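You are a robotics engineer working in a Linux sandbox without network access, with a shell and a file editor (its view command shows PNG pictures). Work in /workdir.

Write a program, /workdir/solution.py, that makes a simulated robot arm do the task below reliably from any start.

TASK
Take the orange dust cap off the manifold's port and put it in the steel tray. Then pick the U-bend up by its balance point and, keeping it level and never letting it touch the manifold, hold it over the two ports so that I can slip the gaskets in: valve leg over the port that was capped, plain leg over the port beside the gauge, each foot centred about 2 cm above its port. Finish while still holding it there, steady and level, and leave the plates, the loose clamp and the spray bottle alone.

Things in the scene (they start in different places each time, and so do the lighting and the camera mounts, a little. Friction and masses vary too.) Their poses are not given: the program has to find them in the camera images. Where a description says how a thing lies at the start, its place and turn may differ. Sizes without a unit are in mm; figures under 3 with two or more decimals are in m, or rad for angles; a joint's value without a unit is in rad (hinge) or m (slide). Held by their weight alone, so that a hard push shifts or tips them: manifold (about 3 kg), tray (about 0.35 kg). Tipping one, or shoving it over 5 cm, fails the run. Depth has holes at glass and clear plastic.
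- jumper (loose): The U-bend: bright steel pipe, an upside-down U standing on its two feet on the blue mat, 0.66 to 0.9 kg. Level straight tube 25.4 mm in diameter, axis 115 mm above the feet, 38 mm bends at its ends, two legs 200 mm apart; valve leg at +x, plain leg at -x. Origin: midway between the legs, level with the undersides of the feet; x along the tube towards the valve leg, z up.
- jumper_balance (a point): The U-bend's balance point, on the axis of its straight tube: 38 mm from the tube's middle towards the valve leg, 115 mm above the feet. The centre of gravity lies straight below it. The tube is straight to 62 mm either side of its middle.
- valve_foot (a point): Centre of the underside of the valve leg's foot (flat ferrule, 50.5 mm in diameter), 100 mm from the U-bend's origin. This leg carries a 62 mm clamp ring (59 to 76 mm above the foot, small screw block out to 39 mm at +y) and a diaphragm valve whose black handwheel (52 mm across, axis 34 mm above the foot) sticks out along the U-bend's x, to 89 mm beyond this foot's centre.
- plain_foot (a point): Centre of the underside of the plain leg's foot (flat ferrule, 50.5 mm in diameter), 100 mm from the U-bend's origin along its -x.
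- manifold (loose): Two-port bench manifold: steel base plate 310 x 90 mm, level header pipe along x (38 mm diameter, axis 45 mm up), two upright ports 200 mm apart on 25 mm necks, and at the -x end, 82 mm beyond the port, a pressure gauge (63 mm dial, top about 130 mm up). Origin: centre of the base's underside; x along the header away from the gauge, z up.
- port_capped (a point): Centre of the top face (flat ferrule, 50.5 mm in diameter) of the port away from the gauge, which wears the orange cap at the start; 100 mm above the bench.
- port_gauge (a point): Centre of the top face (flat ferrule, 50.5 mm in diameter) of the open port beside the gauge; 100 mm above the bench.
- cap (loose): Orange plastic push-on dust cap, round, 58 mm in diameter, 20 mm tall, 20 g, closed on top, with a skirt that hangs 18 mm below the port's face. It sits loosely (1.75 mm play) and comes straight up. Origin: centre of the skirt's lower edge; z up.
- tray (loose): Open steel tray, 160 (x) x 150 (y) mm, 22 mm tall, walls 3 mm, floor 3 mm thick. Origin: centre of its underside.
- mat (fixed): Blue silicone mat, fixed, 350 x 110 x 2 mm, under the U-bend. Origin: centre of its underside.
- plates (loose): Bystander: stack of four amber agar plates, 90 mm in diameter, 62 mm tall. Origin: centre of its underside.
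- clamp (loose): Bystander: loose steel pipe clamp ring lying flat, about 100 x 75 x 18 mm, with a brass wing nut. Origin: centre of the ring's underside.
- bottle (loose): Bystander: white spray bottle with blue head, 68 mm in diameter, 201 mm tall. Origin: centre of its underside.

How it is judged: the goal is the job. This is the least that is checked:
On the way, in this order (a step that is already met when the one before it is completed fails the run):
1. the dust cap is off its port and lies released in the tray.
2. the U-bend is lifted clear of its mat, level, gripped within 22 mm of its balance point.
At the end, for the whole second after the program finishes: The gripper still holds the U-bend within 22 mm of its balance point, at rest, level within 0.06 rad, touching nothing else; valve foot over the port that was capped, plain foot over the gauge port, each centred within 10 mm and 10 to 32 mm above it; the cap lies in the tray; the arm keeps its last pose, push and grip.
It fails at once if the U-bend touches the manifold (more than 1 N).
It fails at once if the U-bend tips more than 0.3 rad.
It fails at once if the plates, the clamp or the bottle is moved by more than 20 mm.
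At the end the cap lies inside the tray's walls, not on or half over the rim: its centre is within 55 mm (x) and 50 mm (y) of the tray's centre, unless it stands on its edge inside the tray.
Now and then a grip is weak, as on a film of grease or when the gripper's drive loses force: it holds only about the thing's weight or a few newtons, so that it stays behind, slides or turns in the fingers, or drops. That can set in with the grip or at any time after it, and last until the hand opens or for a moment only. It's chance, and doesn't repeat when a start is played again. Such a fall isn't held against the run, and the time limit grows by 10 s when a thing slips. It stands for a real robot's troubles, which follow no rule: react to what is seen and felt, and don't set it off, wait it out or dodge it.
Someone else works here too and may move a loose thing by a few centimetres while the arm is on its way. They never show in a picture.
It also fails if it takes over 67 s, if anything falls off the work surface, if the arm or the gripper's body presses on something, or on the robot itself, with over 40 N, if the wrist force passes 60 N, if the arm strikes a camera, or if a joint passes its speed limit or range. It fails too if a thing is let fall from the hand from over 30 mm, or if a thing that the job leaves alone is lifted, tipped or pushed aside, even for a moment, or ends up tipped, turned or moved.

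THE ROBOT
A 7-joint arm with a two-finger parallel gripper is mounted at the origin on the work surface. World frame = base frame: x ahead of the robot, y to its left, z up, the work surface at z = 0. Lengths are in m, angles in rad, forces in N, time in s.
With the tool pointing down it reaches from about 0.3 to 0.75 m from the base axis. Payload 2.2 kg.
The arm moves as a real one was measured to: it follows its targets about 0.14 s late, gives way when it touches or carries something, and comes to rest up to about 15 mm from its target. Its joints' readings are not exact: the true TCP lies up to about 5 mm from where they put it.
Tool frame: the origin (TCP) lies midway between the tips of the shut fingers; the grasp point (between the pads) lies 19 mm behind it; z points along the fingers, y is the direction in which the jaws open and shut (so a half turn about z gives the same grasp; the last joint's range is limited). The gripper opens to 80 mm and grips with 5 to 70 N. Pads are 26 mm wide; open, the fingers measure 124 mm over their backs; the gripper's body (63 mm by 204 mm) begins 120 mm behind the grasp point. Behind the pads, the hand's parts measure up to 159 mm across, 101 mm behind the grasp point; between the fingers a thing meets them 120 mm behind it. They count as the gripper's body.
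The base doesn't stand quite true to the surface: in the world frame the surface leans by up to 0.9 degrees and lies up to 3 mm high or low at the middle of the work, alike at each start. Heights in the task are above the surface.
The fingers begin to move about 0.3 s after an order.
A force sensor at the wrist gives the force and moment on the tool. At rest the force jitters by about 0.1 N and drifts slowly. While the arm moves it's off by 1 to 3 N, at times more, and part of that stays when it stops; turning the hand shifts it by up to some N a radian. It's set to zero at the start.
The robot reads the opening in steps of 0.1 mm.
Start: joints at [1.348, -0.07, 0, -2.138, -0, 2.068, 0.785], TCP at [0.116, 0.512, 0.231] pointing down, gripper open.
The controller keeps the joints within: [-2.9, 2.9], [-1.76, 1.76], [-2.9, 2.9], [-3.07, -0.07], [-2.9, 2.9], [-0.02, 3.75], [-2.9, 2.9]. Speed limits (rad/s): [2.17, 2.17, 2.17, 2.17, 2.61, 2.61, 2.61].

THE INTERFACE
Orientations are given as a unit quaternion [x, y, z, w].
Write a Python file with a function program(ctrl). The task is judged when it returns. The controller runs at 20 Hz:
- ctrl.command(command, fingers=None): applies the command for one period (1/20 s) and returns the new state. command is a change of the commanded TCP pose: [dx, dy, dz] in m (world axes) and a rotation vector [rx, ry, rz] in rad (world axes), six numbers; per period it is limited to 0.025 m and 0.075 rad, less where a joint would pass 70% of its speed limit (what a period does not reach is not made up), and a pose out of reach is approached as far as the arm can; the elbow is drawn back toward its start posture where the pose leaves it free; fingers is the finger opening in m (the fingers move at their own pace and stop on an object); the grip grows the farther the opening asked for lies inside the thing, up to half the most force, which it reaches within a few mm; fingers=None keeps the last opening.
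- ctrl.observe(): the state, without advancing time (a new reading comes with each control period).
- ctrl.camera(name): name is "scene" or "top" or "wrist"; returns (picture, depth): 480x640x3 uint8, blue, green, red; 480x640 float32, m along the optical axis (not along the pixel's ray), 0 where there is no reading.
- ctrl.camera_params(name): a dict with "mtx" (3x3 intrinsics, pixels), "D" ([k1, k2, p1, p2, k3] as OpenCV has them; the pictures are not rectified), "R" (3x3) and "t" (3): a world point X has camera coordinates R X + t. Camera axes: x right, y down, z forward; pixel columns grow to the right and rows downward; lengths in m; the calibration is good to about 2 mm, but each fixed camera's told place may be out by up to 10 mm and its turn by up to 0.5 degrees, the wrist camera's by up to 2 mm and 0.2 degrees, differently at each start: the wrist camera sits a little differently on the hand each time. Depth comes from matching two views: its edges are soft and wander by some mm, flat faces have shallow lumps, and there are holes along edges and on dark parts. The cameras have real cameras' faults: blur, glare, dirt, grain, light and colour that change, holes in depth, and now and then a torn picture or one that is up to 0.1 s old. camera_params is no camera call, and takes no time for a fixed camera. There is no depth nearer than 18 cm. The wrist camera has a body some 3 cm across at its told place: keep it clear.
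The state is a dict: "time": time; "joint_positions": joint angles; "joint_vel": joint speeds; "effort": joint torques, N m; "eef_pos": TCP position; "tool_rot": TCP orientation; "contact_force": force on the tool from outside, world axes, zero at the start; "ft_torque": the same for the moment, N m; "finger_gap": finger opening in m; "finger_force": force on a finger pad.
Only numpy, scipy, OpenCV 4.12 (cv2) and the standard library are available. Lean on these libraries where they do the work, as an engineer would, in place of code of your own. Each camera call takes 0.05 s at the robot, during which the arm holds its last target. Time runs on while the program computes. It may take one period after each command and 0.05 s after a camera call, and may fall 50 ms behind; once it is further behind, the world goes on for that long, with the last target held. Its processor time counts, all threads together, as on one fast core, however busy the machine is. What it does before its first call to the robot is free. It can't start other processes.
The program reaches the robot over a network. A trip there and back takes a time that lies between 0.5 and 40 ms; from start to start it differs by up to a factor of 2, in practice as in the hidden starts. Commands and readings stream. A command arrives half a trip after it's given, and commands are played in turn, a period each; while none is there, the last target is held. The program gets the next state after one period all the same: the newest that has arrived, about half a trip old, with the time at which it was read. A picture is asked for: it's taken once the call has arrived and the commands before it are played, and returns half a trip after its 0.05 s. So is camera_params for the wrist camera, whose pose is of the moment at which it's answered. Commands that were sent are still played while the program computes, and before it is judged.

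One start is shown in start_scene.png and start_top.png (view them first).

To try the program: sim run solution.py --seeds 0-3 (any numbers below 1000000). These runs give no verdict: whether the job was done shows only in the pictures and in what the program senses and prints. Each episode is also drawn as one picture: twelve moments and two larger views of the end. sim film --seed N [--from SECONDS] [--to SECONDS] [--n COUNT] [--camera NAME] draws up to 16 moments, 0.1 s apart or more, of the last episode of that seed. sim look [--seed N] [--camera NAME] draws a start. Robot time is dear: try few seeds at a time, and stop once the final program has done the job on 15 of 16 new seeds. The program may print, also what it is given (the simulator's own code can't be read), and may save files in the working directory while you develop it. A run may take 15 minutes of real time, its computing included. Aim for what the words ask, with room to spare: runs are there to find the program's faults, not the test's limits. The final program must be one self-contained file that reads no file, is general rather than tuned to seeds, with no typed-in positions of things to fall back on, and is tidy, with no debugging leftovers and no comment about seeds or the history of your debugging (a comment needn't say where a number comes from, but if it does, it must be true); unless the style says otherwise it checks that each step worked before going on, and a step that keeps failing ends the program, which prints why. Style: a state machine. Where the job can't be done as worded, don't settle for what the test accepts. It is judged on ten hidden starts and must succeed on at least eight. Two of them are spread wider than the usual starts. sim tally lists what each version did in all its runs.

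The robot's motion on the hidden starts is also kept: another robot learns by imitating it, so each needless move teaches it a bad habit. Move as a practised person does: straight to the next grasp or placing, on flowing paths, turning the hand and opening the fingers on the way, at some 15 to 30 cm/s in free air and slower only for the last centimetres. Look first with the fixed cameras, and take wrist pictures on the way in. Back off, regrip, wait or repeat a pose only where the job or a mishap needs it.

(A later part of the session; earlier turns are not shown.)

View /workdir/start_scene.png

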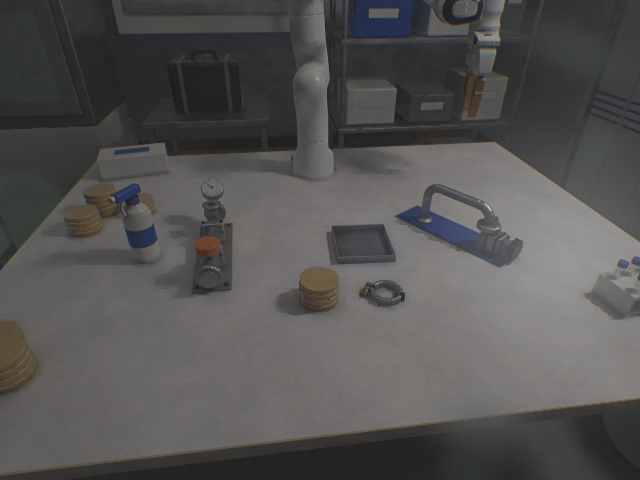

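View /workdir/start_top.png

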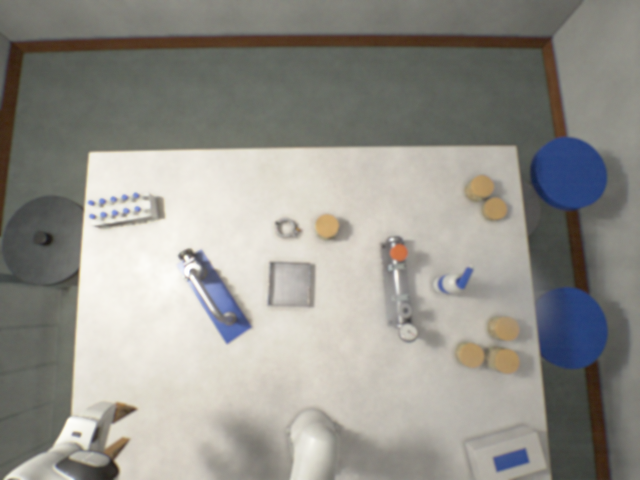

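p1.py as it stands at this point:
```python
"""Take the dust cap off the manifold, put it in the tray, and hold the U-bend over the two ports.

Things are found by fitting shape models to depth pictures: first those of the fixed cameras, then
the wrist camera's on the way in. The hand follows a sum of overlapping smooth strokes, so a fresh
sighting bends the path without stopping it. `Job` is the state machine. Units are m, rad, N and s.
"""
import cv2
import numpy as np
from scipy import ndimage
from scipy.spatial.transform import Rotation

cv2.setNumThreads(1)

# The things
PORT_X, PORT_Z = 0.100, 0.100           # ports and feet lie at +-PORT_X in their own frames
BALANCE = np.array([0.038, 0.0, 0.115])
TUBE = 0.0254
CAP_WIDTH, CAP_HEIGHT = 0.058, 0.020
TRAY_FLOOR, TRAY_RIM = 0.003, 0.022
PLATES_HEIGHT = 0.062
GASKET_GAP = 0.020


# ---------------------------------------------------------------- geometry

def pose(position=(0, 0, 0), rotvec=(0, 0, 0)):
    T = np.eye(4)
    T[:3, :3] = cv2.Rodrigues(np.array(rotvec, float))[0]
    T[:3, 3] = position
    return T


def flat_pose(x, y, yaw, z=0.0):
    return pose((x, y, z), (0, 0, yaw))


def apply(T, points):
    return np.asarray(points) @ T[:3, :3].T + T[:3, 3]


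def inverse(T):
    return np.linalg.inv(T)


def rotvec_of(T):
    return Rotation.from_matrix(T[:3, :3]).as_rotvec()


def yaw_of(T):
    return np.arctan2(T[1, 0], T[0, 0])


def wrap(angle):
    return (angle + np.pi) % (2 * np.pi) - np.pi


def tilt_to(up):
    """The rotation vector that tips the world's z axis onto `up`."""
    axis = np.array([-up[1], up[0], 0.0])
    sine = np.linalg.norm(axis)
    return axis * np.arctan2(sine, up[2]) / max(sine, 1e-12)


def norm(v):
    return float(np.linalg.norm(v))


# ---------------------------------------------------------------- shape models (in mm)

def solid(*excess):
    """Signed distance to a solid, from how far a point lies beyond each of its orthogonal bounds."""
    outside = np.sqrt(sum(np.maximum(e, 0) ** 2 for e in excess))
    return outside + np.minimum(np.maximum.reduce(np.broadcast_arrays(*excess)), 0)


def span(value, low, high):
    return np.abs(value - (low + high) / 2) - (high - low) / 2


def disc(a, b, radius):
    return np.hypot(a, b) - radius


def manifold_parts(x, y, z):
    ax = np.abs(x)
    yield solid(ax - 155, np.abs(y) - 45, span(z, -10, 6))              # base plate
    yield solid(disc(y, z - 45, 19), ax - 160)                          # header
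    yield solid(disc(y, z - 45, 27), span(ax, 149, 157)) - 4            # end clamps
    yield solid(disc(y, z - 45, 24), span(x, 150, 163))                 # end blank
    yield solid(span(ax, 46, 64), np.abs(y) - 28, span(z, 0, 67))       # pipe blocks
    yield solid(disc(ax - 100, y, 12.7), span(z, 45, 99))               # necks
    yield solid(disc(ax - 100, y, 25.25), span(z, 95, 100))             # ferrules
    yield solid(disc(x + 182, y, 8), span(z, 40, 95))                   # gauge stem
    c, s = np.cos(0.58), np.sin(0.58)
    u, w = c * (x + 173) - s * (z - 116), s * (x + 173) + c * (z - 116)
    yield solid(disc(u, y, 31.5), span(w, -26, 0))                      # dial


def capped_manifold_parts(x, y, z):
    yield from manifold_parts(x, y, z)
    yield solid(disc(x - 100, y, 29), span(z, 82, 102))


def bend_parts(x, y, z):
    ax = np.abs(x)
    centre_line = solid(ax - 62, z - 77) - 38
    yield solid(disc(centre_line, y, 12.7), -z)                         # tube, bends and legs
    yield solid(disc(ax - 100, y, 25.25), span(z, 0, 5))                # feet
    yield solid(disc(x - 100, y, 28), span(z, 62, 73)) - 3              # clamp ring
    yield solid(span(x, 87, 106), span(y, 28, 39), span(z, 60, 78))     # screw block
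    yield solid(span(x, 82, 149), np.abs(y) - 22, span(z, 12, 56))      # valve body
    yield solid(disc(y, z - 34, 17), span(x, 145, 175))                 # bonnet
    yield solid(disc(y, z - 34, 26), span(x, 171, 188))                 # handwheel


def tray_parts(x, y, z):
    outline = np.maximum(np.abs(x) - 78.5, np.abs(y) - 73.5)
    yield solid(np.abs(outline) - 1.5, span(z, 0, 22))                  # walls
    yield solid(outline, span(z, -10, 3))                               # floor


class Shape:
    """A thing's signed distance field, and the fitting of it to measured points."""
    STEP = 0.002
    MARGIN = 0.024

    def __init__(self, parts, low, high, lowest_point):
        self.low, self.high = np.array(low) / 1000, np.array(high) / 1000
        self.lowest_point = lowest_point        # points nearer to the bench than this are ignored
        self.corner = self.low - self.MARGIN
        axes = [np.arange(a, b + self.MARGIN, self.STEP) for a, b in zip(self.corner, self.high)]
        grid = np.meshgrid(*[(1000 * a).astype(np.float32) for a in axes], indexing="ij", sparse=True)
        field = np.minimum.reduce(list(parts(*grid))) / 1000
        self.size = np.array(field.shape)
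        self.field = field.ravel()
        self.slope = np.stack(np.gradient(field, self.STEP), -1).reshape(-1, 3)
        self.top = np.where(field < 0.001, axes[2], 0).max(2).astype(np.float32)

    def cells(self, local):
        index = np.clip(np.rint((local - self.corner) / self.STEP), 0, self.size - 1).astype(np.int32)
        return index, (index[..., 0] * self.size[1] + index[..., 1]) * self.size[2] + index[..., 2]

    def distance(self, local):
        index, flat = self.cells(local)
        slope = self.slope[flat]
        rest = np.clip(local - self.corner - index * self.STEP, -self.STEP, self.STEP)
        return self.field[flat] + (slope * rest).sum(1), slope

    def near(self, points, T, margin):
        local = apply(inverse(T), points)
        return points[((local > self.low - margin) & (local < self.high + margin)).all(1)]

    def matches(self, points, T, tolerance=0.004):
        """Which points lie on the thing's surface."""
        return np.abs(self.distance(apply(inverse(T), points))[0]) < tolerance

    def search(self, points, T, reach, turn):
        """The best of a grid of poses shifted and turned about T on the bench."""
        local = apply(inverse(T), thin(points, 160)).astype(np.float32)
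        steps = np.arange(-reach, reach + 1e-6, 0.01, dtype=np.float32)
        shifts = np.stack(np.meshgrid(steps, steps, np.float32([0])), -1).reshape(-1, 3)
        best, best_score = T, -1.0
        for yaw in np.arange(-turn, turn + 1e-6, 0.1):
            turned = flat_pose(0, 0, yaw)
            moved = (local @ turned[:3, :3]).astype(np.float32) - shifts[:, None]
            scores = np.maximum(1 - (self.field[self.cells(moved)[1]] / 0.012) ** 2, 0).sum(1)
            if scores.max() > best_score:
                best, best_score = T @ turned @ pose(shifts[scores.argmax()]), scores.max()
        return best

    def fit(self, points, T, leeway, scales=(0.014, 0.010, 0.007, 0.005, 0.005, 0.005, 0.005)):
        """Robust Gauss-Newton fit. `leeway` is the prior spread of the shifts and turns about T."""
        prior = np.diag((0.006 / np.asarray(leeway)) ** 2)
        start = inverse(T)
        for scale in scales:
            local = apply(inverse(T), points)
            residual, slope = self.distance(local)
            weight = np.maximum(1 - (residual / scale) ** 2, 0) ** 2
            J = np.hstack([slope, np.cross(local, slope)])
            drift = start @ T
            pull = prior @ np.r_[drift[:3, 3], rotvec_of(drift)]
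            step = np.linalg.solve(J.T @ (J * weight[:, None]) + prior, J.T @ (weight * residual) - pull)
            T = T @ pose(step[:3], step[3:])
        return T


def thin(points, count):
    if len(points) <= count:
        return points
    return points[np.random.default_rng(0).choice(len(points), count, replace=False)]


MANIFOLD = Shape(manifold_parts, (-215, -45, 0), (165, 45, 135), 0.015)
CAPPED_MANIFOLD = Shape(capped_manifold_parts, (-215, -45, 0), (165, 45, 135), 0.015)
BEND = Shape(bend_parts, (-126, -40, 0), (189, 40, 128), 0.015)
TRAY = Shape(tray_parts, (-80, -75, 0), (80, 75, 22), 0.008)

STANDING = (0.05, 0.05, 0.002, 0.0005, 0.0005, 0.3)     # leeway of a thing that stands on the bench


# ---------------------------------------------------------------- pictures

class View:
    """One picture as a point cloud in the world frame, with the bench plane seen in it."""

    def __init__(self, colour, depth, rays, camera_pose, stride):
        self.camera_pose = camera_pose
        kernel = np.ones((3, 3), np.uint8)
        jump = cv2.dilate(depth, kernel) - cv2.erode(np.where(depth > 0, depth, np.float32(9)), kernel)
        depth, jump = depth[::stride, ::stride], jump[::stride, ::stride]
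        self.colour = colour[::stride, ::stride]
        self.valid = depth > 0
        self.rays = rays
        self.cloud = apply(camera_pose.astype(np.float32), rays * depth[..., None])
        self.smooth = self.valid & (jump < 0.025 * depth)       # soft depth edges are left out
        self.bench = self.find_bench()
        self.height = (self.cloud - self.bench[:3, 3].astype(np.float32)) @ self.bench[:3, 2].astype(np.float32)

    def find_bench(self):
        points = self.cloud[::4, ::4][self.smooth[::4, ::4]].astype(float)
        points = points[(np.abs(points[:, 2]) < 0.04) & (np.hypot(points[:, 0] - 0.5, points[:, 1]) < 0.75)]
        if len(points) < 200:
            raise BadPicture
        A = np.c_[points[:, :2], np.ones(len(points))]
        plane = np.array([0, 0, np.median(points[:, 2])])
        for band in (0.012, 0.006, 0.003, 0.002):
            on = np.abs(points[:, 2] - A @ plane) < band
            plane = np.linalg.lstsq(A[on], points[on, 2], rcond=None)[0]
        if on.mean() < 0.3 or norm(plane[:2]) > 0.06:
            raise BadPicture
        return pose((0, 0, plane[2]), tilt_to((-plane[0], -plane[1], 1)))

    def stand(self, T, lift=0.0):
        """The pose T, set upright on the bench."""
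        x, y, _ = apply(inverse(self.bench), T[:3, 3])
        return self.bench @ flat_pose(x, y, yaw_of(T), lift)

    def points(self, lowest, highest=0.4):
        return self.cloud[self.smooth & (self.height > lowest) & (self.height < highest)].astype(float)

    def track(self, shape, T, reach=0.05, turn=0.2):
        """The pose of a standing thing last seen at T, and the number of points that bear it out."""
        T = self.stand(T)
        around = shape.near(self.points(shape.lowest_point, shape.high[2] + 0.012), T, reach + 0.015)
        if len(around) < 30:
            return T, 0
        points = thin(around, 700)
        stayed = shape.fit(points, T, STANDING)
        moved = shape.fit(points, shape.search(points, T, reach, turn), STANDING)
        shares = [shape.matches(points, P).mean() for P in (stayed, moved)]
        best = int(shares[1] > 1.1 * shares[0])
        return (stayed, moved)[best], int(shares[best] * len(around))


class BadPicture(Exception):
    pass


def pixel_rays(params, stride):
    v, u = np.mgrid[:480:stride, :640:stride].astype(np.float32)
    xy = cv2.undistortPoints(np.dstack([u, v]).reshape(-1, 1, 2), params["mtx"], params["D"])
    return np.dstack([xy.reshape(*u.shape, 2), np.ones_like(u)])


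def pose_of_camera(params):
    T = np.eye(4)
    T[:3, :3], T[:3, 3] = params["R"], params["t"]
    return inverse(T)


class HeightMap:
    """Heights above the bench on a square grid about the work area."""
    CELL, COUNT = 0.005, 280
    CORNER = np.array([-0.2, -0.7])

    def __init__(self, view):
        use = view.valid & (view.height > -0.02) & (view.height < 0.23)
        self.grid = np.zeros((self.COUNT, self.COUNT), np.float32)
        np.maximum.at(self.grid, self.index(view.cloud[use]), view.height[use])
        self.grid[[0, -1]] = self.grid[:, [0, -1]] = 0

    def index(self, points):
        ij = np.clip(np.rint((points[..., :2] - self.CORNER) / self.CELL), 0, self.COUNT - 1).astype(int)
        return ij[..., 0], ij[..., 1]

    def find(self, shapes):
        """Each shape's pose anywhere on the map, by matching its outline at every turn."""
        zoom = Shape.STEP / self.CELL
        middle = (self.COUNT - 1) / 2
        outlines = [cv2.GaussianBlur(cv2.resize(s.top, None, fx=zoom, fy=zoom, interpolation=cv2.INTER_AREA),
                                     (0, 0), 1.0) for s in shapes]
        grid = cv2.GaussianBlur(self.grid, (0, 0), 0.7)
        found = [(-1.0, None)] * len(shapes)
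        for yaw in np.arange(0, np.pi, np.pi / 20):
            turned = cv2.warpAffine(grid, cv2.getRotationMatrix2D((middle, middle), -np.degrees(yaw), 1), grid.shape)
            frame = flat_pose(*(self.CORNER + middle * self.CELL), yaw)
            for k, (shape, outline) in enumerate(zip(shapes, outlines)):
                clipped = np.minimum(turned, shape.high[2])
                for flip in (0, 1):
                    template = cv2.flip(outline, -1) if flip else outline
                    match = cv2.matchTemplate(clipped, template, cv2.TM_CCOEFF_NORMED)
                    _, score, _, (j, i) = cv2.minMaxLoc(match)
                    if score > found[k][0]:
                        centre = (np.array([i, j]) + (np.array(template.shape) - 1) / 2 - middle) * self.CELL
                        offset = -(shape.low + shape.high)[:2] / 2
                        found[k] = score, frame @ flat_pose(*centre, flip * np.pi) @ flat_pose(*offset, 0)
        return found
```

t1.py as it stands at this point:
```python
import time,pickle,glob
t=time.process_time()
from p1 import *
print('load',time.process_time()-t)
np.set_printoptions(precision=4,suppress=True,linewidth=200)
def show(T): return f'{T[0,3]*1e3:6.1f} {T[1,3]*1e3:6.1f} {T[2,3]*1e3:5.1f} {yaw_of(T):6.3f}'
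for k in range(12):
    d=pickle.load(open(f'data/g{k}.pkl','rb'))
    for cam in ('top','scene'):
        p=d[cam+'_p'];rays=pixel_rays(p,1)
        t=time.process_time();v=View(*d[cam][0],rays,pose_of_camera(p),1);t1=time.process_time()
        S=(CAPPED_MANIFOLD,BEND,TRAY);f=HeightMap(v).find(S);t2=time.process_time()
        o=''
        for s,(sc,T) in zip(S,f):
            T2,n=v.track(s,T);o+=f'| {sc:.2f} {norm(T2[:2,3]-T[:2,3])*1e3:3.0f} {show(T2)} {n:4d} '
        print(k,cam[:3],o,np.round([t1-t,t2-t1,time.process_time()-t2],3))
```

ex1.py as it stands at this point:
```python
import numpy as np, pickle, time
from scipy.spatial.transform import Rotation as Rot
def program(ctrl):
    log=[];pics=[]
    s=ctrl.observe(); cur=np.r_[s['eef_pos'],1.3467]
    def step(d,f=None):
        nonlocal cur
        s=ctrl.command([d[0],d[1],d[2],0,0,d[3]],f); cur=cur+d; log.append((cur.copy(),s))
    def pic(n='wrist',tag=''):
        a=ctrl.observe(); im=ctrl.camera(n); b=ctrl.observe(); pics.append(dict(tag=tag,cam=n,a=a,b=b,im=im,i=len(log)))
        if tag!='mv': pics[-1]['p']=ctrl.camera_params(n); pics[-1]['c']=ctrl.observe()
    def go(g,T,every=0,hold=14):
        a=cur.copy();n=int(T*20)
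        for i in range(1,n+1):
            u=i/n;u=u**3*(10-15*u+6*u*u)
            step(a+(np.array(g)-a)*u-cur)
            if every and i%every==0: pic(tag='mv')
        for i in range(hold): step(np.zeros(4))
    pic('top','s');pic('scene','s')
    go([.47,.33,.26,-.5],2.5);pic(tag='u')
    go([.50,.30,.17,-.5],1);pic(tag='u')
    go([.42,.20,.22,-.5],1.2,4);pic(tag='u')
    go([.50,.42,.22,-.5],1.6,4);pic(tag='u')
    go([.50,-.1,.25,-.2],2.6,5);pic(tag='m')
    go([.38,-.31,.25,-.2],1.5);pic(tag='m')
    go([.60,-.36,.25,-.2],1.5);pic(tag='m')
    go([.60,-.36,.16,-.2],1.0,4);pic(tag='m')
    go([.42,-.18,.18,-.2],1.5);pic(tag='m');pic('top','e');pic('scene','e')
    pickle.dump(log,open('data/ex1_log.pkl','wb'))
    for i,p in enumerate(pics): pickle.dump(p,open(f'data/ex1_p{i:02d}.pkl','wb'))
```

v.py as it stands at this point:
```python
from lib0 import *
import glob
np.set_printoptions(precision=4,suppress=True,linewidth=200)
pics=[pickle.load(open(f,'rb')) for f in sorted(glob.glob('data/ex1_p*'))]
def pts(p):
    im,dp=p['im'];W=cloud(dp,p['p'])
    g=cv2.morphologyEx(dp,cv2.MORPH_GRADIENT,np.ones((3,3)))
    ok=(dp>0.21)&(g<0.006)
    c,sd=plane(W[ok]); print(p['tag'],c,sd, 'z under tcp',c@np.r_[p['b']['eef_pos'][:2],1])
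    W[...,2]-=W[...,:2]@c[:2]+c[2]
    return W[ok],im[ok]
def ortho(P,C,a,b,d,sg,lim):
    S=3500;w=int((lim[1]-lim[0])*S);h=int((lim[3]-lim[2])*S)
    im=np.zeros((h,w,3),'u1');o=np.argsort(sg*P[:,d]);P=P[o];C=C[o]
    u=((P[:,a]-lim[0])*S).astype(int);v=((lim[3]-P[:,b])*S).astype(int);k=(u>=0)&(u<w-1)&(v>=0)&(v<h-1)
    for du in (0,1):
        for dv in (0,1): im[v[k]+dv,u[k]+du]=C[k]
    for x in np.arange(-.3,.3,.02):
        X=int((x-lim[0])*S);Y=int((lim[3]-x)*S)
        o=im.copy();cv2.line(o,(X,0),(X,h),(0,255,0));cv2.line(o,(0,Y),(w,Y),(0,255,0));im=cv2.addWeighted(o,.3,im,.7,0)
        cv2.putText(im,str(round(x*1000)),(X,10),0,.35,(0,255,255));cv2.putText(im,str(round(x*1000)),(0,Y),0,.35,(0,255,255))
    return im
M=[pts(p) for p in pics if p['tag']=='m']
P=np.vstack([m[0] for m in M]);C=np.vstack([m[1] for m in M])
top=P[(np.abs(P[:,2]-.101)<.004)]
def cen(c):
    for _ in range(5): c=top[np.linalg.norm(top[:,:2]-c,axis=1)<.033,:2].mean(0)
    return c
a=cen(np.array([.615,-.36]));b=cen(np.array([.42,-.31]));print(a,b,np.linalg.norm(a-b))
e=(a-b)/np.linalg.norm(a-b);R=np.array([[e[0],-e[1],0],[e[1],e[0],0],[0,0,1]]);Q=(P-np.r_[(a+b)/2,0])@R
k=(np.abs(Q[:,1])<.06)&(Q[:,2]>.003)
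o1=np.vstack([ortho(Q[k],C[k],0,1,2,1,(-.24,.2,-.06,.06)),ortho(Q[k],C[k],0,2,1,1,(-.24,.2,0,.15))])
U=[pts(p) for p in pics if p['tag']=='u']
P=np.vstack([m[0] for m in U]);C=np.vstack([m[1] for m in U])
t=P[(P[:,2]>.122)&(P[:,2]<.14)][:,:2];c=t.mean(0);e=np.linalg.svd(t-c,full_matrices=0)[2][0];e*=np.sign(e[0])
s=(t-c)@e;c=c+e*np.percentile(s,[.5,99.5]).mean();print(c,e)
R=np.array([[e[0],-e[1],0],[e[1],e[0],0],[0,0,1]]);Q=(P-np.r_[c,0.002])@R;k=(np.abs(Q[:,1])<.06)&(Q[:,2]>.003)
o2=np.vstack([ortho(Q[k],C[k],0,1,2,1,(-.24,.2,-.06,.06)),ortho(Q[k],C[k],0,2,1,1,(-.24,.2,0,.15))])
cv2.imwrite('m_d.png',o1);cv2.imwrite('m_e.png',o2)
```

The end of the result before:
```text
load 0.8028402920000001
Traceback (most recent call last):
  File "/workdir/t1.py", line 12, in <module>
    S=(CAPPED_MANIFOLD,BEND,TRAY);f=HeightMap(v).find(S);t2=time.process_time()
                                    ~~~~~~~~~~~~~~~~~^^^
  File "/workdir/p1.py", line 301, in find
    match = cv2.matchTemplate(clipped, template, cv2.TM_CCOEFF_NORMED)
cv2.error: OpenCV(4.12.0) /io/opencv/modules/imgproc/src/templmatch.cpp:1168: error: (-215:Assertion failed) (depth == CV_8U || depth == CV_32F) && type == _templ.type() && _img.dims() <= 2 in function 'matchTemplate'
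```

```bash
cd /workdir; sed -i 's/np.minimum(turned, shape.high\[2\])/np.minimum(turned, float(shape.high[2]))/' p1.py; OPENBLAS_NUM_THREADS=1 python3 t1.py
```

```text
load 0.79756858
0 top | 1.00   0 1248.5   69.9  -3.5  0.942    0 | 1.00   0 1156.7 -393.2  -0.0  1.728    0 | 1.00   0 1184.2 -352.4  -0.4 -2.827    0  [0.012 0.165 0.005]
0 sce | 1.00   0 1160.4  155.8   5.1 -1.728    0 | 1.00   0 1167.9  248.6   4.8  1.257    0 | 1.00   0 1191.7 -213.3   5.9 -2.827    0  [0.015 0.234 0.007]
1 top | 1.00   0 1239.7  -10.2 -11.7  0.942    0 | 1.00   0 1198.2 -199.8 -11.4  0.785    0 | 1.00   0 1192.7 -281.3 -11.3 -2.827    0  [0.013 0.168 0.007]
1 sce | 1.00   0 1213.2   14.4  -8.2 -2.042    0 | 1.00   0 1153.6  208.4  -9.1  1.414    0 | 1.00   0 1208.1  -69.7  -7.8 -2.356    0  [0.01  0.184 0.007]
2 top | 1.00   0 1257.3   14.1   4.5  0.942    0 | 1.00   0 1178.1  150.7   3.3  1.257    0 | 1.00   0 1202.2 -278.2   6.5  0.314    0  [0.01  0.168 0.004]
2 sce | 1.00   0 1243.5 -147.5  -8.2 -2.356    0 | 1.00   0 1169.5   43.1  -8.4  1.257    0 | 1.00   0 1192.3 -328.8  -8.1 -2.827    0  [0.011 0.181 0.008]
3 top | 1.00   0 1251.8  -19.1  -1.4  0.942    0 | 1.00   0 1253.4  -10.3  -1.6 -2.356    0 | 1.00   0 1184.4 -336.6   3.2  0.314    0  [0.01  0.177 0.007]
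3 sce | 1.00   0 1243.5 -112.2  -8.5 -2.356    0 | 1.00   0 1148.7  209.1 -12.3  1.414    0 | 1.00   0 1192.0 -376.3  -5.5  0.314    0  [0.011 0.195 0.006]
4 top | 1.00   0 1264.7  -91.0 -12.5  0.785    0 | 1.00   0 1256.1 -112.7 -12.3 -2.513    0 | 1.00   0 1174.1 -174.1 -11.6  0.471    0  [0.015 0.235 0.005]
4 sce | 1.00   0 1232.4  184.2   0.5  1.100    0 | 1.00   0 1256.9 -119.9   2.8 -2.356    0 | 1.00   0 1192.3 -328.7   4.8 -2.827    0  [0.014 0.23  0.008]
5 top | 1.00   0 1227.3  108.1 -11.2  1.100    0 | 1.00   0 1142.4  265.8 -12.5  1.414    0 | 1.00   0 1179.1 -401.4  -7.0 -2.827    0  [0.019 0.237 0.006]
5 sce | 1.00   0 1260.6   -6.9  -1.7  0.942    0 | 1.00   0 1217.8   89.5  -2.7 -2.042    0 | 1.00   0 1194.7 -222.8   1.2  0.314    0  [0.014 0.236 0.008]
6 top | 1.00   0 1264.7 -126.2  -0.2  0.785    0 | 1.00   0 1228.8  -59.2  -1.3 -2.199    0 | 1.00   0 1175.1 -477.3   5.0 -2.985    0  [0.014 0.233 0.008]
6 sce | 1.00   0 1285.9  -97.9   1.4  0.785    0 | 1.00   0 1264.0 -126.9   1.5 -2.356    0 | 1.00   0 1207.3  -86.3   1.0 -2.513    0  [0.01  0.177 0.007]
7 top | 1.00   0 1200.8  144.2  -2.1 -2.042    0 | 1.00   0 1253.4 -144.6   1.0 -2.356    0 | 1.00   0 1183.0 -300.2   2.2  0.314    0  [0.01  0.165 0.005]
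7 sce | 1.00   0 1257.7   57.0  -3.1  0.942    0 | 1.00   0 1199.5  -91.1  -1.8  0.942    0 | 1.00   0 1196.6 -185.0  -1.1  0.471    0  [0.011 0.178 0.007]
8 top | 1.00   0 1268.2 -122.7   3.0  0.785    0 | 1.00   0 1214.7 -179.8   3.6  0.628    0 | 1.00   0 1197.7 -248.1   4.2  0.314    0  [0.011 0.18  0.006]
8 sce | 1.00   0 1172.7  265.0 -10.6 -1.728    0 | 1.00   0 1200.1  -11.5  -6.4  1.099    0 | 1.00   0 1205.2 -303.6  -2.1  0.314    0  [0.011 0.177 0.007]
9 top | 1.00   0 1203.0  162.5  -6.6  1.257    0 | 1.00   0 1264.0  -20.9  -4.8 -2.356    0 | 1.00   0 1190.9 -308.2  -2.1  0.314    0  [0.011 0.179 0.004]
9 sce | 1.00   0 1278.9  -83.8  -3.1  0.785    0 | 1.00   0 1146.8  133.6  -3.9  1.414    0 | 1.00   0 1207.9 -360.5  -2.7  0.314    0  [0.015 0.203 0.006]
10 top | 1.00   0 1248.5    1.9  -4.5  0.942    0 | 1.00   0 1246.3   10.9  -4.6 -2.356    0 | 1.00   0 1194.5 -254.5  -3.9  0.314    0  [0.009 0.163 0.005]
10 sce | 1.00   0 1236.1   81.3   0.3  1.100    0 | 1.00   0 1277.8 -202.0   2.0 -2.513    0 | 1.00   0 1207.5 -151.4   1.5 -2.670    0  [0.01  0.197 0.008]
11 top | 1.00   0 1204.0   34.2  -7.6 -2.199    0 | 1.00   0 1162.2   24.6  -7.2  1.100    0 | 1.00   0 1169.6 -404.5  -2.8  0.314    0  [0.011 0.182 0.006]
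11 sce | 1.00   0 1278.8  -69.8  -8.6  0.785    0 | 1.00   0 1182.4   31.1  -9.2  1.100    0 | 1.00   0 1191.8 -392.0  -4.7  0.314    0  [0.011 0.175 0.007]
```

```bash
cd /workdir; python3 - <<'E'
s=open('p1.py').read()
s=s.replace("np.minimum(turned, float(shape.high[2]))","np.minimum(turned, outline.max())")
s=s.replace("""cv2.TM_CCOEFF_NORMED)
                    _, score, _, (j, i) = cv2.minMaxLoc(match)
""","""cv2.TM_SQDIFF)
                    misfit, _, (j, i), _ = cv2.minMaxLoc(match)
                    score = 1 - misfit / np.sum(template ** 2)
""")
open('p1.py','w').write(s)
E
OPENBLAS_NUM_THREADS=1 python3 t1.py
```

```text
load 0.77863341
0 top | 0.94   2  521.1 -340.5   1.5 -0.298  935 | 0.91   4  452.5  340.5  -2.6 -0.596  614 | 0.61   1  498.2  -22.6   3.2 -0.046  205  [0.012 0.247 0.05 ]
0 sce | 0.87   5  510.8 -342.1  10.5 -0.303 2052 | 0.88   9  443.5  336.2  10.3 -0.583  850 | 0.57  78  907.6 -552.5  14.9  1.251  150  [0.016 0.25  0.044]
1 top | 0.92   1  472.2 -332.1  -9.0  0.296  931 | 0.91   3  558.4  186.3  -8.6  0.136  443 | 0.60  72   29.9  195.4  -9.0  1.972   19  [0.015 0.243 0.042]
1 sce | 0.83   7  481.7 -348.4  -6.5  0.289 1534 | 0.89   3  569.0  171.9  -7.5  0.124 1531 | 0.51   0  837.1 -338.3  -6.9  2.670    0  [0.016 0.252 0.038]
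2 top | 0.88   4  498.7 -209.2   3.7 -0.261  893 | 0.87   4  495.1  352.6   0.0 -0.260  580 | 0.69   1  641.6   39.8   7.2  3.000  240  [0.014 0.253 0.045]
2 sce | 0.77   8  481.6 -204.8  -7.5 -0.261 1525 | 0.82   9  480.1  357.4  -7.6 -0.271 1009 | 0.49  66  865.2 -198.6  -8.0  1.246   63  [0.015 0.259 0.048]
3 top | 0.88   2  505.7 -376.6   6.7  0.062  986 | 0.92   3  509.3  308.8  -3.4  0.533  435 | 0.55   2  486.7  -82.2   6.1  3.037  220  [0.013 0.241 0.046]
3 sce | 0.82   8  500.2 -370.7  -5.5  0.049 1543 | 0.89   7  502.8  319.7 -12.8  0.506 1286 | 0.55   0  939.3 -424.1  -5.2  2.670    0  [0.015 0.275 0.038]
4 top | 0.88   5  514.2 -345.9  -7.6 -0.229  892 | 0.94   3  500.5  221.6 -12.2 -0.358  481 | 0.55   0  -79.0  376.9 -12.8  0.157    0  [0.016 0.244 0.036]
4 sce | 0.80   6  516.8 -349.7   8.3 -0.238 2092 | 0.90  11  500.4  215.1   4.9 -0.309  936 | 0.52   0  946.4  395.7   0.2  1.885    0  [0.015 0.245 0.039]
5 top | 0.95   4  468.5 -340.6  -6.2 -0.131  918 | 0.91   2  457.2  407.0 -12.1 -0.179  558 | 0.54   0  864.4 -426.7  -6.4 -1.885    0  [0.015 0.236 0.034]
5 sce | 0.82   5  474.3 -345.6   6.5 -0.138 1634 | 0.85   6  455.4  400.5  -1.7 -0.191  954 | 0.53   0  962.5 -347.5   3.6  1.571    0  [0.014 0.243 0.037]
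6 top | 0.87   4  567.6 -202.0   1.0 -0.040  821 | 0.85   1  440.8  325.3  -6.4  0.392  501 | 0.64   1  458.8  -42.3   2.9 -0.018  242  [0.014 0.258 0.049]
6 sce | 0.79   7  574.3 -198.3   0.4 -0.059 1641 | 0.83   8  447.8  326.3  -3.6  0.407 1176 | 0.53   0  957.5  183.7  -1.9 -2.827    0  [0.015 0.27  0.036]
7 top | 0.96   3  415.6 -308.2  -0.9 -0.159 1020 | 0.89   4  584.6  183.6  -4.5 -0.267  487 | 0.56   0    5.0 -374.5  -3.5 -2.042    0  [0.014 0.25  0.035]
7 sce | 0.86   8  409.9 -298.7   4.6 -0.172 1451 | 0.86  10  583.6  193.4   1.0 -0.276 1339 | 0.52   0  957.5 -422.5   1.7  1.571    0  [0.015 0.248 0.036]
8 top | 0.96   2  525.7 -158.5   3.5  0.188  865 | 0.96   1  522.8  231.2   1.2 -0.308  496 | 0.56   0  126.4  274.2   0.0 -2.670    0  [0.014 0.245 0.036]
8 sce | 0.87   7  534.8 -153.1  -6.7  0.189 1541 | 0.89  10  532.9  232.9 -11.6 -0.311  963 | 0.51  61  921.7 -101.3  -3.6  1.295   72  [0.013 0.252 0.047]
9 top | 0.95   0  443.0 -360.9  -1.5  0.162  942 | 0.95   2  502.3  371.6  -8.3 -0.491  536 | 0.57   0  238.3   18.4  -5.9  1.885    0  [0.014 0.246 0.034]
9 sce | 0.89   4  425.2 -361.1  -4.2  0.151 1253 | 0.89   9  482.5  370.2  -4.7 -0.478  886 | 0.53   0  936.7 -155.7  -3.7  2.827    0  [0.014 0.253 0.038]
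10 top | 0.87   1  564.5 -222.1  -2.4 -0.200  773 | 0.86   1  537.0  236.3  -2.9 -0.395  512 | 0.60   2  464.4   32.8   2.4  0.161  249  [0.014 0.234 0.041]
10 sce | 0.84   4  567.6 -213.8  -0.3 -0.215 1913 | 0.83   9  541.9  240.2  -1.7 -0.354  948 | 0.53   0  937.5  117.5  -1.0  1.571    0  [0.014 0.261 0.037]
11 top | 0.93   1  404.7 -397.4   1.3 -0.270 1026 | 0.95   2  559.9  244.4  -5.0 -0.145  493 | 0.57   0   15.7 -271.8   2.1 -1.885    0  [0.015 0.275 0.036]
11 sce | 0.85   7  406.7 -406.6  -0.9 -0.274 1869 | 0.91   8  559.0  238.4  -7.5 -0.143 1316 | 0.54   0  950.9 -464.1  -2.9  2.984    0  [0.015 0.267 0.037]
```

```bash
cd /workdir; python3 - <<'E'
s=open('p1.py').read()
a=s.index("    def find(self, shapes):")
s=s[:a]+'''    def find(self, shapes):
        """Each shape's match (up to 1) and pose within the arm's reach, by correlation at every turn."""
        zoom = Shape.STEP / self.CELL
        middle = (self.COUNT - 1) / 2
        outlines = [cv2.GaussianBlur(cv2.resize(s.top, None, fx=zoom, fy=zoom, interpolation=cv2.INTER_AREA),
                                     (0, 0), 1.0) for s in shapes]
        radius = np.hypot(*(np.mgrid[:self.COUNT, :self.COUNT] * self.CELL + self.CORNER[:, None, None]))
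        grid = cv2.GaussianBlur(self.grid * ((radius > 0.18) & (radius < 0.95)), (0, 0), 0.7)
        # A faint chequer keeps the correlation well defined on blank parts of the map.
        chequer = np.float32(0.001 * (np.indices(grid.shape).sum(0) % 2))
        found = [(-1.0, None)] * len(shapes)
        for yaw in np.arange(0, np.pi, np.pi / 20):
            turned = cv2.warpAffine(grid, cv2.getRotationMatrix2D((middle, middle), -np.degrees(yaw), 1), grid.shape)
            frame = flat_pose(*(self.CORNER + middle * self.CELL), yaw)
            for k, (shape, outline) in enumerate(zip(shapes, outlines)):
                clipped = np.minimum(turned, float(shape.high[2])) + chequer
                for flip in (0, 1):
                    template = cv2.flip(outline, -1) if flip else outline
                    match = cv2.matchTemplate(clipped, template, cv2.TM_CCOEFF_NORMED)
                    _, score, _, (j, i) = cv2.minMaxLoc(match)
                    if score > found[k][0]:
                        centre = (np.array([i, j]) + (np.array(template.shape) - 1) / 2 - middle) * self.CELL
                        offset = -(shape.low + shape.high)[:2] / 2
                        found[k] = score, frame @ flat_pose(*centre, flip * np.pi) @ flat_pose(*offset, 0)
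        return found
'''
open('p1.py','w').write(s)
E
OPENBLAS_NUM_THREADS=1 python3 t1.py
cat > t2.py <<'E'
import time,pickle,glob
from p1 import *
from scipy.spatial.transform import Slerp
np.set_printoptions(precision=4,suppress=True,linewidth=200)
def show(T): return f'{T[0,3]*1e3:6.1f} {T[1,3]*1e3:6.1f} {T[2,3]*1e3:5.1f} {yaw_of(T):6.3f}'
log=pickle.load(open('data/ex1_log.pkl','rb'));pics=[pickle.load(open(f,'rb')) for f in sorted(glob.glob('data/ex1_p*'))]
def tool(s): return pose(s['eef_pos'],Rotation.from_quat(s['tool_rot']).as_rotvec())
p=pics[2];TC=inverse(tool(p['c']))@pose_of_camera(p['p']);rays=pixel_rays(p['p'],2)
U=flat_pose(.452,.34,-.596);M=flat_pose(.521,-.34,-.298);Y=flat_pose(.498,-.022,-.04)
for p in pics:
    if p['cam']!='wrist':continue
    a,b=tool(p['a']),tool(p['b']);o=f"{p['tag']:2s} dt {p['b']['time']-p['a']['time']:.3f} d {((b-a)[:3,3]*1e3).round(1)}"
    t=time.process_time();v=View(*p['im'],rays,b@TC,2)
    for s,T in ((BEND,U),(CAPPED_MANIFOLD,M),(TRAY,Y)):
        T2,n=v.track(s,T)
        o+=f'| {show(T2)} {n:4d} ' if n>100 else '|'
    print(o,round(time.process_time()-t,3))
E
OPENBLAS_NUM_THREADS=1 python3 t2.py
```

```text
load 0.912137931
0 top | 0.95   2  521.1 -340.5   1.5 -0.298  935 | 0.94   4  452.5  340.5  -2.6 -0.596  614 | 0.73   1  498.2  -22.6   3.2 -0.046  205  [0.013 0.23  0.046]
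0 sce | 0.90   5  510.8 -342.1  10.5 -0.303 2052 | 0.92   9  443.5  336.2  10.3 -0.583  850 | 0.77   2  489.0  -22.3  10.0 -0.025  512  [0.015 0.239 0.048]
1 top | 0.94   1  472.2 -332.1  -9.0  0.296  931 | 0.94   2  558.5  186.1  -8.6  0.137  443 | 0.68   3  546.0  -65.0  -4.4 -0.093  279  [0.016 0.233 0.044]
1 sce | 0.87   7  481.7 -348.4  -6.5  0.289 1534 | 0.92   3  569.0  171.9  -7.5  0.124 1531 | 0.63   5  555.6  -80.6  -8.3  3.039  433  [0.014 0.229 0.046]
2 top | 0.90   4  498.7 -209.2   3.7 -0.261  893 | 0.91   4  495.1  352.6   0.0 -0.260  580 | 0.79   1  641.6   39.8   7.2 -0.141  240  [0.014 0.227 0.041]
2 sce | 0.82   8  481.6 -204.8  -7.5 -0.261 1525 | 0.87   9  480.1  357.4  -7.6 -0.271 1009 | 0.76   3  627.4   45.4  -6.9  3.014  625  [0.013 0.232 0.045]
3 top | 0.91   2  505.7 -376.6   6.7  0.062  986 | 0.94   3  509.3  308.8  -3.4  0.533  435 | 0.70   2  486.7  -82.2   6.1  3.037  220  [0.013 0.235 0.045]
3 sce | 0.86   8  500.2 -370.7  -5.5  0.049 1543 | 0.92   7  502.8  319.7 -12.8  0.506 1286 | 0.71   1  481.1  -76.7  -9.8 -0.098  515  [0.014 0.236 0.047]
4 top | 0.90   5  514.2 -345.9  -7.6 -0.229  892 | 0.96   3  500.5  221.6 -12.2 -0.358  481 | 0.78   1  597.3  -48.2  -5.7  0.019  262  [0.014 0.226 0.041]
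4 sce | 0.83   6  516.8 -349.7   8.3 -0.238 2092 | 0.93  11  500.4  215.1   4.9 -0.309  936 | 0.76   1  598.5  -48.5  10.3  0.036  578  [0.013 0.234 0.047]
5 top | 0.96   4  468.5 -340.6  -6.2 -0.131  918 | 0.94   2  457.2  407.0 -12.1 -0.179  558 | 0.73   3  455.5   72.9  -5.1  2.943  265  [0.013 0.232 0.044]
5 sce | 0.86   5  474.3 -345.6   6.5 -0.138 1634 | 0.90   6  455.4  400.5  -1.7 -0.191  954 | 0.78   1  457.5   65.4   5.6  2.975  500  [0.013 0.23  0.048]
6 top | 0.90   4  567.6 -202.0   1.0 -0.040  821 | 0.90   1  440.8  325.3  -6.4  0.392  501 | 0.80   1  458.8  -42.3   2.9 -0.018  242  [0.014 0.23  0.045]
6 sce | 0.83   7  574.3 -198.3   0.4 -0.059 1641 | 0.88   8  447.8  326.3  -3.6  0.407 1176 | 0.73   4  466.5  -38.9   4.0  3.106  560  [0.013 0.231 0.047]
7 top | 0.97   3  415.6 -308.2  -0.9 -0.159 1020 | 0.93   4  584.6  183.6  -4.5 -0.267  487 | 0.74   3  564.4  -91.7   2.2  0.196  291  [0.012 0.224 0.043]
7 sce | 0.90   8  409.9 -298.7   4.6 -0.172 1451 | 0.90  10  583.6  193.4   1.0 -0.276 1339 | 0.71   6  560.8  -81.7   6.8  0.209  560  [0.013 0.225 0.039]
8 top | 0.96   2  525.7 -158.5   3.5  0.188  865 | 0.97   1  522.8  231.2   1.2 -0.308  496 | 0.66   1  437.2  -11.6   8.1 -3.118  273  [0.012 0.21  0.048]
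8 sce | 0.90   7  534.8 -153.1  -6.7  0.189 1541 | 0.92  10  532.9  232.9 -11.6 -0.311  963 | 0.74   3  445.4   -6.5  -4.6  0.050  519  [0.014 0.226 0.038]
9 top | 0.96   0  443.0 -360.9  -1.5  0.162  942 | 0.97   2  502.3  371.6  -8.3 -0.491  536 | 0.79   2  607.9   80.1  -0.6  0.121  323  [0.014 0.251 0.042]
9 sce | 0.92   4  425.2 -361.1  -4.2  0.151 1253 | 0.93   9  482.5  370.2  -4.7 -0.478  886 | 0.77   5  589.1   79.2  -1.9  0.089  659  [0.014 0.249 0.045]
10 top | 0.90   1  564.5 -222.1  -2.4 -0.200  773 | 0.91   1  537.0  236.3  -2.9 -0.395  512 | 0.75   2  464.4   32.8   2.4  0.161  249  [0.014 0.256 0.04 ]
10 sce | 0.87   4  567.6 -213.8  -0.3 -0.215 1913 | 0.88   9  541.9  240.2  -1.7 -0.354  948 | 0.82   3  470.7   40.9   2.7  0.157  625  [0.014 0.26  0.048]
11 top | 0.94   1  404.7 -397.4   1.3 -0.270 1026 | 0.97   2  559.9  244.4  -5.0 -0.145  493 | 0.75   1  626.4   -7.9   1.8  0.018  326  [0.014 0.253 0.047]
11 sce | 0.88   7  406.7 -406.6  -0.9 -0.274 1869 | 0.94   8  559.0  238.4  -7.5 -0.143 1316 | 0.83   2  627.2  -14.5  -3.2  0.025  752  [0.014 0.252 0.045]
u  dt 0.058 d [-0.  0. -0.]|  440.7  332.4  -5.8 -0.576 2948 ||  490.3  -26.4  -4.4 -0.031  396  0.037
u  dt 0.058 d [-0.   0.1 -0. ]|  440.6  332.9  -5.3 -0.577 4784 ||  490.6  -25.1  -3.5 -0.030  635  0.033
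mv dt 0.058 d [ 0.1 -0.2 -0. ]|  440.7  332.6  -5.3 -0.578 4823 ||  490.5  -25.3  -3.5 -0.032  625  0.031
mv dt 0.058 d [-1.7 -3.   0.9]|  438.7  330.5  -4.4 -0.579 4813 ||  488.4  -27.8  -2.8 -0.032  618  0.031
mv dt 0.058 d [-5.2 -6.2  3.7]|  435.6  328.2  -2.1 -0.578 4642 ||  485.6  -29.7  -1.4 -0.032  594  0.033
mv dt 0.067 d [-7.1 -8.3  4.7]|  433.5  326.0  -1.7 -0.575 4179 ||  480.8  -31.9  -0.6 -0.031  532  0.03
mv dt 0.067 d [-4.8 -5.1  2.4]|  435.4  329.2  -4.1 -0.575 3498 ||  484.4  -29.0  -3.3 -0.041  459  0.031
mv dt 0.058 d [-1.1 -1.   0.3]|  438.2  333.1  -6.1 -0.574 3307 ||  487.5  -25.4  -5.6 -0.026  556  0.032
u  dt 0.058 d [ 0.1 -0.1  0. ]|  439.2  333.9  -6.4 -0.575 3300 ||  488.3  -25.5  -5.7 -0.033  523  0.032
mv dt 0.067 d [-0.2  0.4  0. ]|  438.6  334.3  -6.4 -0.574 3315 ||  488.2  -24.5  -5.6 -0.019  552  0.031
mv dt 0.067 d [-0.7  2.9  0.6]|  438.4  336.5  -5.8 -0.570 3304 ||  489.8  -22.1  -4.8 -0.015  547  0.032
mv dt 0.058 d [3.3 7.4 1.2]|  443.0  339.9  -5.4 -0.574 3335 ||  492.3  -20.0  -4.2 -0.030  469  0.032
mv dt 0.058 d [ 5.  12.2  0. ]|  445.3  343.7  -6.2 -0.578 3805 ||  493.5  -16.1  -5.0 -0.034  410  0.031
mv dt 0.058 d [ 4.3 12.5  0.1]|  444.4  343.4  -5.7 -0.575 3684 ||  493.6  -16.5  -4.4 -0.035  436  0.03
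mv dt 0.067 d [ 3.9 11.1 -0. ]|  444.5  342.1  -5.4 -0.574 3800 ||  498.1  -17.9  -3.4 -0.052  177  0.03
mv dt 0.058 d [ 2.1  5.  -0.2]|  443.5  336.2  -5.2 -0.577 3189 || 0.02
mv dt 0.058 d [ 0.8  1.2 -0. ]|  443.3  334.2  -5.0 -0.574 3301 || 0.02
u  dt 0.058 d [-0.1  0.1 -0. ]|  441.6  331.9  -5.0 -0.571 3320 || 0.02
mv dt 0.067 d [ 0.4 -0.6 -0. ]|  442.3  331.3  -5.0 -0.576 3314 || 0.019
mv dt 0.058 d [ 1.7 -3.  -0.4]|  443.3  329.0  -5.2 -0.577 3367 || 0.02
mv dt 0.058 d [  0.8 -11.2   0.7]|  442.2  322.3  -4.3 -0.576 3167 || 0.02
mv dt 0.058 d [  0.6 -16.7   1.1]|  441.9  318.7  -4.7 -0.579 3318 ||  490.4  -41.9  -2.5 -0.040  535  0.032
mv dt 0.067 d [ -0.2 -22.3   1.2]|  437.6  312.9  -4.2 -0.567 3219 ||  489.3  -45.8  -4.2 -0.023  795  0.033
mv dt 0.067 d [ -0.4 -21.7   1.1]|  435.5  314.3  -3.5 -0.564 1911 ||  487.3  -44.7  -5.2 -0.019  781  0.032
mv dt 0.058 d [  0.  -17.    0.8]|  437.1  321.4  -4.5 -0.582 2361 ||  486.8  -40.0  -5.6 -0.022  526  0.031
mv dt 0.058 d [ -0.7 -12.3   0.1]|  436.4  325.9  -4.6 -0.587  885 |  509.9 -352.7  -2.7 -0.277 1605 |  484.4  -35.6  -6.1 -0.024  480  0.044
mv dt 0.067 d [-0.9 -7.   0.1]||  511.1 -348.9  -2.4 -0.280 5450 |  483.8  -31.2  -6.1 -0.026  582  0.032
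mv dt 0.067 d [-0.1 -2.2  0.3]||  510.3 -344.5  -2.0 -0.283 5585 |  484.3  -27.1  -5.8 -0.021  532  0.03
m  dt 0.058 d [-0.  -0.2  0.1]||  509.5 -342.8  -2.1 -0.283 5517 |  484.5  -25.1  -6.1 -0.028  517  0.032
m  dt 0.058 d [-0.2 -0.3  0.2]||  510.9 -340.6  -2.8 -0.291 3702 |  482.8  -22.3  -4.8 -0.024  537  0.03
m  dt 0.067 d [ 0.1  0.2 -0. ]||  508.4 -342.3   0.2 -0.289 3704 |  484.8  -25.8  -2.8 -0.014  151  0.029
mv dt 0.058 d [ 0.   0.2 -0.4]||  508.4 -342.2  -0.1 -0.290 3682 |  482.6  -27.8  -3.0  0.018  148  0.029
mv dt 0.058 d [ 0.9 -0.4 -4.7]||  508.8 -342.5  -3.9 -0.290 3735 |  485.9  -26.3  -6.8 -0.012  136  0.029
mv dt 0.067 d [  0.4  -0.2 -10.1]||  508.5 -342.8  -8.6 -0.287 4200 |  485.7  -24.8 -11.6 -0.044  144  0.029
mv dt 0.067 d [-0.1  0.1 -6.6]||  508.4 -342.5  -5.4 -0.288 4618 |  485.0  -23.1  -8.1 -0.056  104  0.028
mv dt 0.058 d [-0.1  0.2 -1. ]||  508.3 -342.5  -0.4 -0.289 5008 | 0.027
m  dt 0.058 d [0.1 0.  0. ]||  508.6 -342.7   0.4 -0.288 5058 | 0.027
m  dt 0.067 d [ 0.  0. -0.]||  509.7 -341.1  -2.8 -0.285 5177 |  484.0  -23.3  -5.0 -0.029 1248  0.03
```

```bash
cd /workdir; cat > t3.py <<'E'
import pickle,glob
from p1 import *
np.set_printoptions(precision=2,suppress=True,linewidth=200)
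for k in range(12):
    d=pickle.load(open(f'data/g{k}.pkl','rb'));o=''
    for cam in ('top','scene'):
        p=d[cam+'_p'];v=View(*d[cam][0],pixel_rays(p,1),pose_of_camera(p),1)
        T,n=v.track(CAPPED_MANIFOLD,HeightMap(v).find([CAPPED_MANIFOLD])[0][1]);c=apply(T,[.1,0,.102])
        white=np.median(v.colour[v.smooth&(np.abs(v.height)<.004)],0)
        hsv=cv2.cvtColor(np.float32(v.colour*(white.mean()/white)/255),cv2.COLOR_BGR2HSV)
        m=np.linalg.norm(v.cloud-c,axis=2)<.024
        big=cv2.morphologyEx((~v.valid).astype('u1'),cv2.MORPH_OPEN,np.ones((9,9)))>0
        pl=big&(hsv[...,1]>.25)&(hsv[...,0]<70)
        o+=f'{cam} cap {np.percentile(hsv[m][:,0],[5,50,95])} {np.percentile(hsv[m][:,1],[5,50])} plates {np.percentile(hsv[pl][:,0],[2,50])} {np.percentile(hsv[pl][:,1],[50])}|'
    print(o)
for f in sorted(glob.glob('data/ex1_p*'))[-11:-3]:
    im=pickle.load(open(f,'rb'))['im'][0];white=np.median(im[:200].reshape(-1,3),0);hsv=cv2.cvtColor(np.float32(im*(white.mean()/white)/255),cv2.COLOR_BGR2HSV);print(hsv[220,312],hsv[400,160],hsv[400,420])
E
python3 t3.py
```

```text
top cap [19.61 20.74 21.28] [0.55 0.58] plates [31.61 34.48] [0.36]|scene cap [18.53 21.25 23.93] [0.55 0.59] plates [24.01 33.96] [0.33]|
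top cap [18.57 19.41 20.03] [0.53 0.59] plates [32.29 35.95] [0.39]|scene cap [17.67 19.06 19.95] [0.52 0.58] plates [29.79 33.84] [0.33]|
top cap [21.05 22.6  23.92] [0.6  0.65] plates [29.41 35.17] [0.41]|scene cap [21.17 22.44 23.05] [0.57 0.61] plates [30.38 36.99] [0.38]|
top cap [17.21 19.19 19.72] [0.53 0.59] plates [30.99 34.42] [0.38]|scene cap [19.57 20.55 21.21] [0.57 0.61] plates [27.91 35.3 ] [0.35]|
top cap [18.39 19.35 20.01] [0.55 0.58] plates [34.78 38.64] [0.38]|scene cap [16.76 17.63 18.84] [0.4  0.43] plates [28.83 35.89] [0.33]|
top cap [15.52 16.9  17.51] [0.56 0.6 ] plates [30.59 34.1 ] [0.36]|scene cap [13.23 17.37 20.04] [0.55 0.61] plates [21.82 34.32] [0.36]|
top cap [20.14 22.43 24.08] [0.58 0.62] plates [30.31 35.35] [0.41]|scene cap [16.66 18.84 21.19] [0.35 0.41] plates [27.51 35.11] [0.32]|
top cap [18.67 21.55 22.09] [0.54 0.61] plates [30.83 34.39] [0.38]|scene cap [20.18 20.85 21.85] [0.57 0.6 ] plates [28.74 33.87] [0.34]|
top cap [20.14 21.76 22.77] [0.59 0.63] plates [29.48 34.01] [0.38]|scene cap [19.73 20.51 21.01] [0.52 0.56] plates [30.1  33.16] [0.34]|
top cap [18.52 22.14 24.83] [0.49 0.53] plates [30.01 36.92] [0.35]|scene cap [17.66 19.2  20.01] [0.54 0.59] plates [23.02 32.39] [0.33]|
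top cap [17.76 18.67 19.23] [0.58 0.59] plates [32.06 35.18] [0.37]|scene cap [17.23 18.14 18.96] [0.55 0.58] plates [30.59 34.57] [0.31]|
top cap [25.52 29.81 31.56] [0.35 0.4 ] plates [35.04 37.44] [0.34]|scene cap [10.21 12.36 14.39] [0.35 0.38] plates [28.6  32.32] [0.3]|
[0.62 0.03 0.52] [225.8    0.02   0.95] [30.46  0.31  0.81]
[25.39  0.53  0.94] [212.1    0.03   0.98] [31.4   0.35  0.86]
[25.46  0.53  0.95] [217.71   0.02   0.97] [31.4   0.35  0.86]
[24.72  0.53  0.94] [217.71   0.02   0.97] [31.4   0.34  0.87]
[24.57  0.54  0.93] [217.64   0.02   0.97] [32.61  0.32  0.88]
[24.17  0.53  0.94] [224.4    0.03   0.99] [31.22  0.33  0.87]
[23.24  0.53  0.93] [216.06   0.03   0.99] [31.    0.33  0.86]
[23.68  0.55  0.92] [223.58   0.03   0.99] [31.38  0.34  0.88]
```

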